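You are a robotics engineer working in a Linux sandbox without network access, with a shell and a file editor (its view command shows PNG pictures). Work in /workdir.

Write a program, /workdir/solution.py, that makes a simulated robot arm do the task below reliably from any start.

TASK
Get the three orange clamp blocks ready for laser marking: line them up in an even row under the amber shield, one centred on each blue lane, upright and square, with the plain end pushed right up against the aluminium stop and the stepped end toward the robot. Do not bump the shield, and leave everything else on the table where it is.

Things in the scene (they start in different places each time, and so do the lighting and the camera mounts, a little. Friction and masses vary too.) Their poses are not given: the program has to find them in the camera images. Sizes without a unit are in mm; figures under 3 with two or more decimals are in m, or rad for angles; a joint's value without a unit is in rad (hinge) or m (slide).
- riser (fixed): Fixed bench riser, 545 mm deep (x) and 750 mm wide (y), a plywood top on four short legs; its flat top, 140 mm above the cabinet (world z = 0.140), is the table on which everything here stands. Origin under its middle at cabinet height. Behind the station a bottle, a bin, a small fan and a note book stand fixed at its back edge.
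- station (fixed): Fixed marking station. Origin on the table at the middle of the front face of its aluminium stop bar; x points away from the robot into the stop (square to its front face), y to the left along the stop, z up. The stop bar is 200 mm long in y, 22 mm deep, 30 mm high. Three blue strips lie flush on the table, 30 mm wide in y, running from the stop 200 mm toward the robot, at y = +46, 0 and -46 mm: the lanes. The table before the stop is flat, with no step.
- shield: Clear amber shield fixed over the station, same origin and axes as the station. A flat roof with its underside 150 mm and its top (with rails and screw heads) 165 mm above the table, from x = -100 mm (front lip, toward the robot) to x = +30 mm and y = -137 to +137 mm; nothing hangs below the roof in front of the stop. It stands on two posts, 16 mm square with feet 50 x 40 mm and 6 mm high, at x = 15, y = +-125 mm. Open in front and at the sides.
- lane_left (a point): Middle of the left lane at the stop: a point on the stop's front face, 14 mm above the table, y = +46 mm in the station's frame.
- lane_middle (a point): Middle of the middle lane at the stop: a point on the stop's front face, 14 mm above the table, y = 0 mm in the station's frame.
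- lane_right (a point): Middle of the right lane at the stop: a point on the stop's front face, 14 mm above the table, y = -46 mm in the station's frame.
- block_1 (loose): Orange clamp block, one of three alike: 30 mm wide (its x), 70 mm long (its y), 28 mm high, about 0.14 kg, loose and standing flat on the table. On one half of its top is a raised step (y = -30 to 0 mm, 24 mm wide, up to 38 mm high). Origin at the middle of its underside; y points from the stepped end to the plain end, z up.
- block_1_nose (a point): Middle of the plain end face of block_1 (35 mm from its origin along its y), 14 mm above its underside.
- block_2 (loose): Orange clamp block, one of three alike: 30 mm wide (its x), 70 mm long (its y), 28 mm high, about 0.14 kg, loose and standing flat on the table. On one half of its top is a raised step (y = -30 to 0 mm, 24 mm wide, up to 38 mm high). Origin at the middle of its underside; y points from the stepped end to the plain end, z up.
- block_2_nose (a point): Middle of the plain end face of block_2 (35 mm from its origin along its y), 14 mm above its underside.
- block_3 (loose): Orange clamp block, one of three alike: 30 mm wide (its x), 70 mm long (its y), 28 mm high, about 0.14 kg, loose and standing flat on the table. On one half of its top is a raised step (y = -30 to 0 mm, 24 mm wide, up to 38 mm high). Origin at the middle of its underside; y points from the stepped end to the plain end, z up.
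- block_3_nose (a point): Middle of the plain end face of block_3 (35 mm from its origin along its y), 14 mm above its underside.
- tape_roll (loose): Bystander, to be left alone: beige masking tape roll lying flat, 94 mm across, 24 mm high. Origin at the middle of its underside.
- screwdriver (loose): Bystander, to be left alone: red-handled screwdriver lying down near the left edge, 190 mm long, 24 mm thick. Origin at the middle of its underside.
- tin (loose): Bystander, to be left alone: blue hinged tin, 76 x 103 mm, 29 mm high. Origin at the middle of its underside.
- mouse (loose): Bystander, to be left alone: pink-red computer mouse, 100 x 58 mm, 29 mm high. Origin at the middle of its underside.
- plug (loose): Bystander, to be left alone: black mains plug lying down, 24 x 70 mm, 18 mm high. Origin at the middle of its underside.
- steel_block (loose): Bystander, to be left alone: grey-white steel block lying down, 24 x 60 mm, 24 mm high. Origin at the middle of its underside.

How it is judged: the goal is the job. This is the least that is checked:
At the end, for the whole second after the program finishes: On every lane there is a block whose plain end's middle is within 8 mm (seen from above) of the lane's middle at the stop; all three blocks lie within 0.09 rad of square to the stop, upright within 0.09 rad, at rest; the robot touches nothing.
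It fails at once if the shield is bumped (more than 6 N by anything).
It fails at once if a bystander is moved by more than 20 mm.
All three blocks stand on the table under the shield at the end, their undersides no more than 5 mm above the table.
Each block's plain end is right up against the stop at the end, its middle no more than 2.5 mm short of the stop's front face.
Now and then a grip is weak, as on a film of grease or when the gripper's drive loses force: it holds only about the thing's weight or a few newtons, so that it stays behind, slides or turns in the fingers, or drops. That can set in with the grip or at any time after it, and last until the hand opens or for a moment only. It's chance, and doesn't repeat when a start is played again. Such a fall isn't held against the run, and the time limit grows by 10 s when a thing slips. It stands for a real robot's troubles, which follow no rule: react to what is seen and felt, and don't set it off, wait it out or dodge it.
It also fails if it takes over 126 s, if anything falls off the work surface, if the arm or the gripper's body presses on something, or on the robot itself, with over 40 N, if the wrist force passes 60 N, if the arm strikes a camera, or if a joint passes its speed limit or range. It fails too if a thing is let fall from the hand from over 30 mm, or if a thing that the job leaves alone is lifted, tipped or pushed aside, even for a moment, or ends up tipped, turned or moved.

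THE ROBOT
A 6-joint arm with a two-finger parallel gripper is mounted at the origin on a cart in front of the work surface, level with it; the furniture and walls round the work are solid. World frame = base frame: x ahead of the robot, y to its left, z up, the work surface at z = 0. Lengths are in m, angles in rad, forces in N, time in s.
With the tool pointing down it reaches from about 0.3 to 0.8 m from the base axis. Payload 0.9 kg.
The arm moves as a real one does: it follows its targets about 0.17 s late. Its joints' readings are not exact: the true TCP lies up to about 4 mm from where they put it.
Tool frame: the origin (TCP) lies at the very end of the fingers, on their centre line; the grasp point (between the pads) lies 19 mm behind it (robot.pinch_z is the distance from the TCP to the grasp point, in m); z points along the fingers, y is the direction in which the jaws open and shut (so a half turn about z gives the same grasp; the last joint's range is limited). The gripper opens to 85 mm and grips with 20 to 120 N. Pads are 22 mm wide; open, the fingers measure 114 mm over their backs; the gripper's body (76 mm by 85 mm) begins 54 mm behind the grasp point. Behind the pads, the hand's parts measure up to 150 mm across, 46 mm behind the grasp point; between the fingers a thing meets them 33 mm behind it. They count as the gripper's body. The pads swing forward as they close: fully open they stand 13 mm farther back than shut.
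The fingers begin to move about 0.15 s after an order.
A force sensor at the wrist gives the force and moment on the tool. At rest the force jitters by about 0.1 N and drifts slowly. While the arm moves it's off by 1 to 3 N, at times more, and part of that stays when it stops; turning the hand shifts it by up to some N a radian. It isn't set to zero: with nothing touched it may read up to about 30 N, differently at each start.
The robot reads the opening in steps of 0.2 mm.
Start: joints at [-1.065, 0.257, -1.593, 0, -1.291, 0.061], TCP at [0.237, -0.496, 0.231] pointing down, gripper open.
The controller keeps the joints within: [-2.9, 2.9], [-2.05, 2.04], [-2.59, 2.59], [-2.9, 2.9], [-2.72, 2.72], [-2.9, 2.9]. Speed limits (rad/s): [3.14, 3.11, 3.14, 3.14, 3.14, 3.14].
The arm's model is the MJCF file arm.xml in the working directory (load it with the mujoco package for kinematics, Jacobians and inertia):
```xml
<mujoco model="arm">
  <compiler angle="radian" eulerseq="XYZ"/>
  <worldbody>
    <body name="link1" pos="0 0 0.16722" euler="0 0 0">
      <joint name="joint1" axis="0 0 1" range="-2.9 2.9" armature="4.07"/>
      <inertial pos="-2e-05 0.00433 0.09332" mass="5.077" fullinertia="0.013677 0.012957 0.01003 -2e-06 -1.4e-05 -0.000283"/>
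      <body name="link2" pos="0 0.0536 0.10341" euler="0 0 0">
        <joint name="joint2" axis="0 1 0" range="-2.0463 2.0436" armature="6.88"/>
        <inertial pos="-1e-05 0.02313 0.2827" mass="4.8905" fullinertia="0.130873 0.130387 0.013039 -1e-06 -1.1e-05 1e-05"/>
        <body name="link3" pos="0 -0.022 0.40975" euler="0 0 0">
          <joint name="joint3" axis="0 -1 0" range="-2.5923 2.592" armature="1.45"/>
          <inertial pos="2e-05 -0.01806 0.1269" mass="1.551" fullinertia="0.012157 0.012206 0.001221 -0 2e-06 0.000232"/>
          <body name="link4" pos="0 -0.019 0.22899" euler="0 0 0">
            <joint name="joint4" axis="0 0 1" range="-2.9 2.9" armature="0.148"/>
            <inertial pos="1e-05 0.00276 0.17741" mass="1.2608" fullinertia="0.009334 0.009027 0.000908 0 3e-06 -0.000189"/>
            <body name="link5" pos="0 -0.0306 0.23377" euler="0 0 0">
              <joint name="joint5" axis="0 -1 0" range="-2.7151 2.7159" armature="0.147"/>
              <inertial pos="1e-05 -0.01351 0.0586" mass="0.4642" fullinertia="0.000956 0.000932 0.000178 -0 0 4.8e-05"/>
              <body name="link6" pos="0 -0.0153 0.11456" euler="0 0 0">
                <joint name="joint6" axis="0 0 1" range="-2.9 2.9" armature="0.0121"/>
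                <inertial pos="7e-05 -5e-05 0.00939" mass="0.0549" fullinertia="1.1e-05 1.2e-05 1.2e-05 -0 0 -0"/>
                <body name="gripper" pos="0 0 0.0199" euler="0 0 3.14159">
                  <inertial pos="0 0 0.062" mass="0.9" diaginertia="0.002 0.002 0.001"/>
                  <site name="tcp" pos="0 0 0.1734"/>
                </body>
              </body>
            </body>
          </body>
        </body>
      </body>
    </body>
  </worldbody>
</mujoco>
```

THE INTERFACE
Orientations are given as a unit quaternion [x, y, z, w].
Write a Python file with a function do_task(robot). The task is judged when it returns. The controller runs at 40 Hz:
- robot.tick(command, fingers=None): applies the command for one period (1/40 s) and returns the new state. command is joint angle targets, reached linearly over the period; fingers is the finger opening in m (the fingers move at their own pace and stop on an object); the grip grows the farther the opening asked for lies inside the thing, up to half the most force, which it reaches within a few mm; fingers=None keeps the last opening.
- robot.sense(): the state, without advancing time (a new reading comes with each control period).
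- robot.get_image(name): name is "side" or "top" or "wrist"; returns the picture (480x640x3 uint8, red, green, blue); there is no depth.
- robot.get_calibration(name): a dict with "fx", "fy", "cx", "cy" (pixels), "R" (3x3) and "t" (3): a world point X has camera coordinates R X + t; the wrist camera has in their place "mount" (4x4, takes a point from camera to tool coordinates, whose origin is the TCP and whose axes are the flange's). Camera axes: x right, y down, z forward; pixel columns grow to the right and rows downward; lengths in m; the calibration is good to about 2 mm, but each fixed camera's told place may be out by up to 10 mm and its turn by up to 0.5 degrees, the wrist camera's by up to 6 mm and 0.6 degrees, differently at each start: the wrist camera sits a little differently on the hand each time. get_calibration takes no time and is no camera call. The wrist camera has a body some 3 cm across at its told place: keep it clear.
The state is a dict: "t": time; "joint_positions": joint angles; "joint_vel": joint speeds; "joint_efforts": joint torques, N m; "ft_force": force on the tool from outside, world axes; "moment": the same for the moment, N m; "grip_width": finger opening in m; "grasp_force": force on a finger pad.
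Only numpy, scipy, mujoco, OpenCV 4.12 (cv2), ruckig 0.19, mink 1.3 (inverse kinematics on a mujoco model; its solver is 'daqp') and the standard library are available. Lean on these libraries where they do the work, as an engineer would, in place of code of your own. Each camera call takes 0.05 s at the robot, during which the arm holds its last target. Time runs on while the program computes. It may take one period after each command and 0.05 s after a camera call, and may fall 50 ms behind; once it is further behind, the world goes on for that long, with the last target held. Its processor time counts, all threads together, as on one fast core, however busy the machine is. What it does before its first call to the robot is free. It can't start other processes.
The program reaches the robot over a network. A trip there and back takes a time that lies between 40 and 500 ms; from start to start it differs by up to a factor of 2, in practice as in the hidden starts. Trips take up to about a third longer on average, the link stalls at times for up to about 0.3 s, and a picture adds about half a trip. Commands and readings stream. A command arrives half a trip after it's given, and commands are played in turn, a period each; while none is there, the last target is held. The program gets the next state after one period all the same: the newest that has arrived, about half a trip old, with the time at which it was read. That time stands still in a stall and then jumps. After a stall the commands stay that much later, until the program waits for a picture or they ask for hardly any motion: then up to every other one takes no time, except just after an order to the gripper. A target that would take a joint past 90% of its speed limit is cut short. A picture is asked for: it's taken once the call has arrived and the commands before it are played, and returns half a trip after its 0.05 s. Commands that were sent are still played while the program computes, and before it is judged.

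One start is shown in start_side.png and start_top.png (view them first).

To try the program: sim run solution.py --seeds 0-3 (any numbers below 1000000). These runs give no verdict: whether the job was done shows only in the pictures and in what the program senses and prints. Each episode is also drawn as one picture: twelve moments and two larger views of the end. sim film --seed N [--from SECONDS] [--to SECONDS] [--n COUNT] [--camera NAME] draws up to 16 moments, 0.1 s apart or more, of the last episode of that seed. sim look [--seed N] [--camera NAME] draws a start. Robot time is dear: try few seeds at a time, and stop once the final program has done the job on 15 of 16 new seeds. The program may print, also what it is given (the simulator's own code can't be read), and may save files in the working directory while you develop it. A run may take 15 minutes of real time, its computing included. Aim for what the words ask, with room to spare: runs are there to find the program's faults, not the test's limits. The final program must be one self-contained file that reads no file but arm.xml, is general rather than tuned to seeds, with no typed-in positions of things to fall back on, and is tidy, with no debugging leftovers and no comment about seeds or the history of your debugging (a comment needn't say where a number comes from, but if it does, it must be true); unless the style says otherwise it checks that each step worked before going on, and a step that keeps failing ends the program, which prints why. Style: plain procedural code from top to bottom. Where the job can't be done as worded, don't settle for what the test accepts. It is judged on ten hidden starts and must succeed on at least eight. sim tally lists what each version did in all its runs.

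View /workdir/start_side.png

View /workdir/start_top.png

```bash
cd /workdir; ls -la; cat arm.xml; sim --help; nproc; python -V
```

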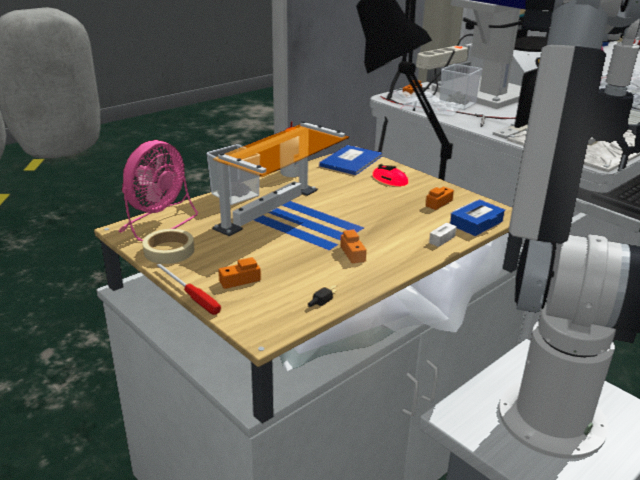

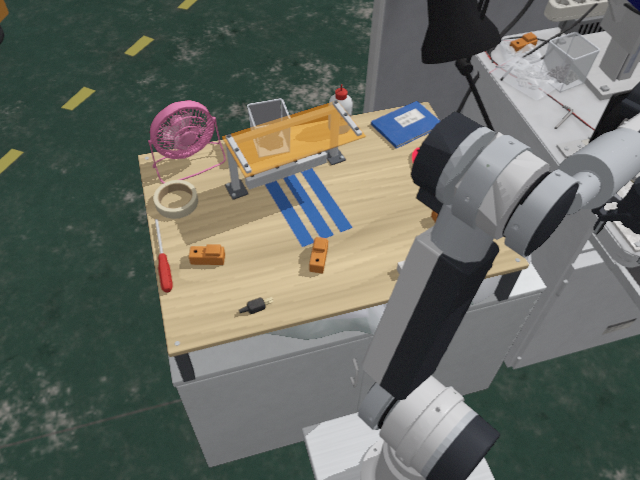

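```text
total 964
drwxr-xr-x  3 agent agent   4096 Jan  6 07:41 .
drwxr-xr-x 23 root  root    4096 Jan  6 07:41 ..
-rw-r--r--  1 agent agent   2078 Jan  1  1970 arm.xml
drwxr-xr-x  2 agent agent   4096 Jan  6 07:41 pics
-rw-r--r--  1 agent agent 517945 Jan  1  1970 start_side.png
-rw-r--r--  1 agent agent 446992 Jan  1  1970 start_top.png
<mujoco model="arm">
  <compiler angle="radian" eulerseq="XYZ"/>
  <worldbody>
    <body name="link1" pos="0 0 0.16722" euler="0 0 0">
      <joint name="joint1" axis="0 0 1" range="-2.9 2.9" armature="4.07"/>
      <inertial pos="-2e-05 0.00433 0.09332" mass="5.077" fullinertia="0.013677 0.012957 0.01003 -2e-06 -1.4e-05 -0.000283"/>
      <body name="link2" pos="0 0.0536 0.10341" euler="0 0 0">
        <joint name="joint2" axis="0 1 0" range="-2.0463 2.0436" armature="6.88"/>
        <inertial pos="-1e-05 0.02313 0.2827" mass="4.8905" fullinertia="0.130873 0.130387 0.013039 -1e-06 -1.1e-05 1e-05"/>
        <body name="link3" pos="0 -0.022 0.40975" euler="0 0 0">
          <joint name="joint3" axis="0 -1 0" range="-2.5923 2.592" armature="1.45"/>
          <inertial pos="2e-05 -0.01806 0.1269" mass="1.551" fullinertia="0.012157 0.012206 0.001221 -0 2e-06 0.000232"/>
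          <body name="link4" pos="0 -0.019 0.22899" euler="0 0 0">
            <joint name="joint4" axis="0 0 1" range="-2.9 2.9" armature="0.148"/>
            <inertial pos="1e-05 0.00276 0.17741" mass="1.2608" fullinertia="0.009334 0.009027 0.000908 0 3e-06 -0.000189"/>
            <body name="link5" pos="0 -0.0306 0.23377" euler="0 0 0">
              <joint name="joint5" axis="0 -1 0" range="-2.7151 2.7159" armature="0.147"/>
              <inertial pos="1e-05 -0.01351 0.0586" mass="0.4642" fullinertia="0.000956 0.000932 0.000178 -0 0 4.8e-05"/>
              <body name="link6" pos="0 -0.0153 0.11456" euler="0 0 0">
                <joint name="joint6" axis="0 0 1" range="-2.9 2.9" armature="0.0121"/>
                <inertial pos="7e-05 -5e-05 0.00939" mass="0.0549" fullinertia="1.1e-05 1.2e-05 1.2e-05 -0 0 -0"/>
                <body name="gripper" pos="0 0 0.0199" euler="0 0 3.14159">
                  <inertial pos="0 0 0.062" mass="0.9" diaginertia="0.002 0.002 0.001"/>
                  <site name="tcp" pos="0 0 0.1734"/>
                </body>
              </body>
            </body>
          </body>
        </body>
      </body>
    </body>
  </worldbody>
</mujoco>usage: sim [-h] {run,look,film,tally} ...

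positional arguments:
  {run,look,film,tally}

options:
  -h, --help            show this help message and exit
4
Python 3.13.15
```

```bash
cd /workdir; for c in run look film tally; do sim $c --help; done; ls pics; for s in 1 2 3 4 5 6; do sim look --seed $s; done; ls pics
```

```text
usage: sim run [-h] [--seeds SEEDS] [--film] program

positional arguments:
  program

options:
  -h, --help     show this help message and exit
  --seeds SEEDS
  --film
usage: sim look [-h] [--seed SEED] [--camera CAMERA]

options:
  -h, --help       show this help message and exit
  --seed SEED
  --camera CAMERA
usage: sim film [-h] [--seed SEED] [--from START] [--to STOP] [--n N]
                [--camera CAMERA]

options:
  -h, --help       show this help message and exit
  --seed SEED
  --from START
  --to STOP
  --n N
  --camera CAMERA
usage: sim tally [-h] [program]

positional arguments:
  program

options:
  -h, --help  show this help message and exit
picture: /workdir/pics/look_1.png
picture: /workdir/pics/look_2.png
picture: /workdir/pics/look_3.png
picture: /workdir/pics/look_4.png
picture: /workdir/pics/look_5.png
picture: /workdir/pics/look_6.png
look_1.png
look_2.png
look_3.png
look_4.png
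look_5.png
look_6.png
```

```bash
cd /workdir; python -c "
import cv2,numpy as np
ims=[cv2.imread(f'pics/look_{i}.png') for i in range(1,7)]
print(ims[0].shape)
cv2.imwrite('pics/m.png',np.vstack([np.hstack(ims[:3]),np.hstack(ims[3:])]))"
```

View /workdir/pics/m.png

```text
(480, 640, 3)
```

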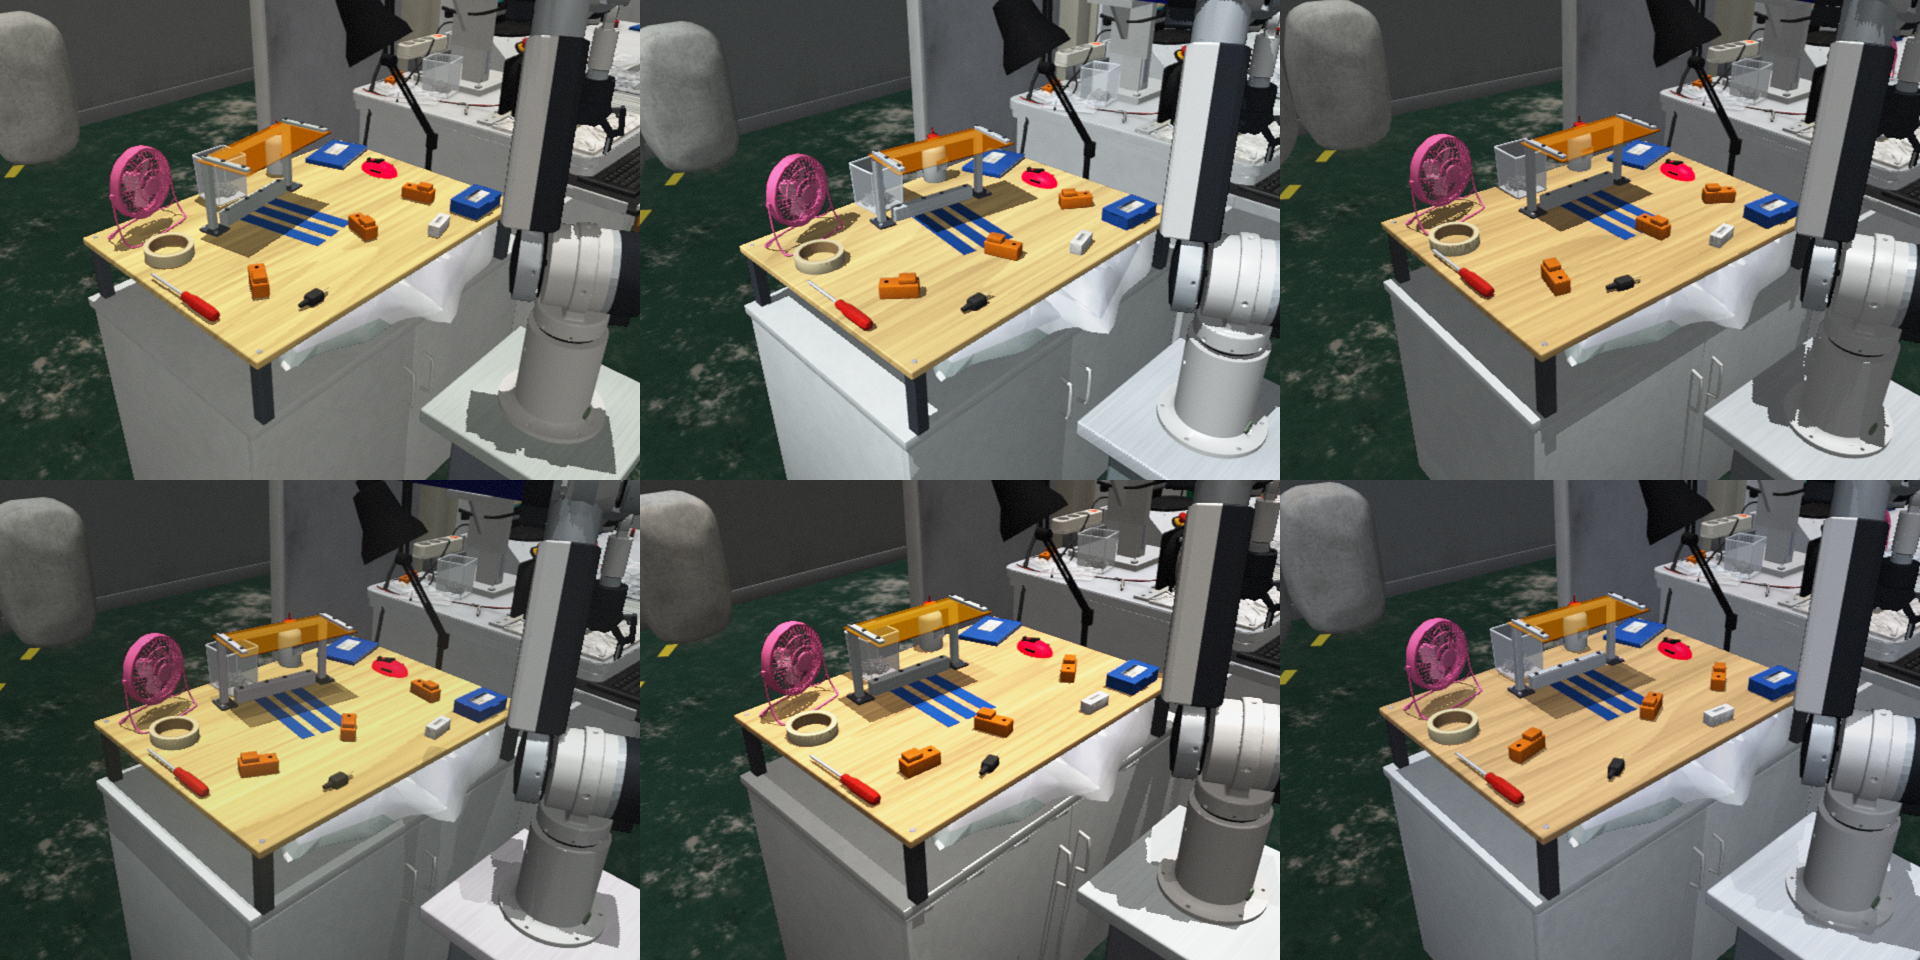

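```bash
cd /workdir; mkdir -p d; cat > p0.py <<'E'
import numpy as np, cv2, pickle
def do_task(robot):
    print(robot.sense(), robot.pinch_z, [a for a in dir(robot) if not a.startswith('_')])
    D={}
    for n in ['side','top','wrist']:
        c=robot.get_calibration(n); print(n,c); D[n]=c
        cv2.imwrite(f'd/p0_{n}.png',robot.get_image(n)[:,:,::-1]); print(robot.sense()['t'])
    pickle.dump(D,open('d/p0.pkl','wb'))
E
sim run p0.py --seeds 1; ls d pics
```

```text
seed 1: ran (2.83 s)
  peaks (forces smoothed over 0.04 s; joint_speed as a share of its limit): {'wrist_N': 0.04, 'joint_speed': 0.0}
  printed:
    {'t': 0.0, 'joint_positions': array([-1.06539390e+00,  2.57675947e-01, -1.59396285e+00,  4.32098775e-05,
           -1.29108829e+00,  6.06180627e-02]), 'joint_vel': array([-0.0006172 ,  0.0005412 , -0.0025994 , -0.00063076,  0.00313155,
            0.00262132]), 'joint_efforts': array([ 6.32621523e-03, -2.07148954e+01,  1.28529716e+01, -5.70583260e-01,
           -3.72989844e-03,  6.91592301e-03]), 'ft_force': array([  1.65900527, -10.81587375,  -4.87510513]), 'moment': array([0.03094469, 0.00819332, 0.00331205]), 'grasp_force': 0.0, 'grip_width': 0.085455} 0.0187 ['MotionError', 'get_calibration', 'get_image', 'pinch_z', 'sense', 'tick']
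    side {'fx': 651.9374575925563, 'fy': 651.9374575925563, 'cx': 324.9319465602891, 'cy': 245.723528660263, 'R': array([[-0.71033108, -0.70384855, -0.00519396],
           [-0.3528354 ,  0.36245075, -0.86263355],
           [ 0.60904593, -0.61092281, -0.50580271]]), 't': array([0.37135823, 0.26372934, 1.08693741])}
    0.3333
    top {'fx': 600.8974916704717, 'fy': 600.8974916704717, 'cx': 314.8493783290606, 'cy': 232.66102785579548, 'R': array([[-0.3073352 , -0.95145098, -0.01691448],
           [-0.75278879,  0.25396018, -0.60729998],
           [ 0.58211177, -0.17391163, -0.79429254]]), 't': array([0.18913468, 0.43232953, 1.09549178])}
    0.8583
    wrist {'fx': 467.4644499587653, 'fy': 467.4644499587653, 'cx': 314.2421203477266, 'cy': 231.58308131845632, 'mount': array([[ 3.61676827e-04, -9.45149581e-01, -3.26637625e-01,
             8.46922431e-02],
           [ 9.99999560e-01,  5.90784398e-05,  9.36324177e-04,
             1.40904081e-02],
           [-8.65669163e-04, -3.26637820e-01,  9.45149187e-01,
            -1.41941504e-01],
           [ 0.00000000e+00,  0.00000000e+00,  0.00000000e+00,
             1.00000000e+00]])}
    1.35
1 run
d:
p0.pkl
p0_side.png
p0_top.png
p0_wrist.png

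pics:
look_1.png
look_2.png
look_3.png
look_4.png
look_5.png
look_6.png
m.png
```

View /workdir/d/p0_wrist.png

```bash
cd /workdir; python -c "
import cv2,numpy as np,pickle,mujoco
D=pickle.load(open('d/p0.pkl','rb'))
for n in ['side','top']:
    c=D[n];K=np.array([[c['fx'],0,c['cx']],[0,c['fy'],c['cy']],[0,0,1]])
    print(n,-c['R'].T@c['t'])
ims=[]
for n in ['side','top']:
    c=D[n];K=np.array([[c['fx'],0,c['cx']],[0,c['fy'],c['cy']],[0,0,1]])
    H=K@np.c_[c['R'][:,0],c['R'][:,1],c['R'][:,2]*.14+c['t']]
    A=np.array([[0,-.001,1.0],[-.001,0,.45],[0,0,1]])
    im=cv2.warpPerspective(cv2.imread(f'd/p0_{n}.png'),H@A,(900,800),flags=cv2.WARP_INVERSE_MAP|cv2.INTER_LINEAR)
    for k in range(0,900,100): cv2.line(im,(k+50,0),(k+50,800),(0,0,0)); cv2.line(im,(0,k),(900,k),(0,0,0))
    ims.append(im)
cv2.imwrite('pics/m.png',np.hstack(ims))
m=mujoco.MjModel.from_xml_path('arm.xml');d=mujoco.MjData(m);d.qpos[:]=[-1.065, 0.257, -1.593, 0, -1.291, 0.061];mujoco.mj_forward(m,d);print(d.site_xpos,d.site_xmat.reshape(3,3))
"
```

View /workdir/pics/m.png

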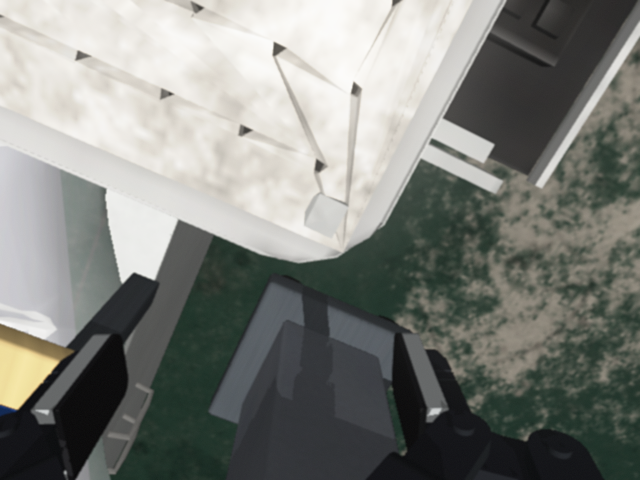

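```text
side [-0.30515447  0.8298259   0.77920648]
top [-0.25411808  0.26067665  1.13589378]
[[ 0.23694593 -0.49654403  0.23153044]] [[ 4.30276344e-01 -9.02697172e-01  2.87143144e-04]
 [-9.02697024e-01 -4.30276439e-01 -5.18446768e-04]
 [ 5.91551361e-04 -3.61278811e-05 -9.99999824e-01]]
```

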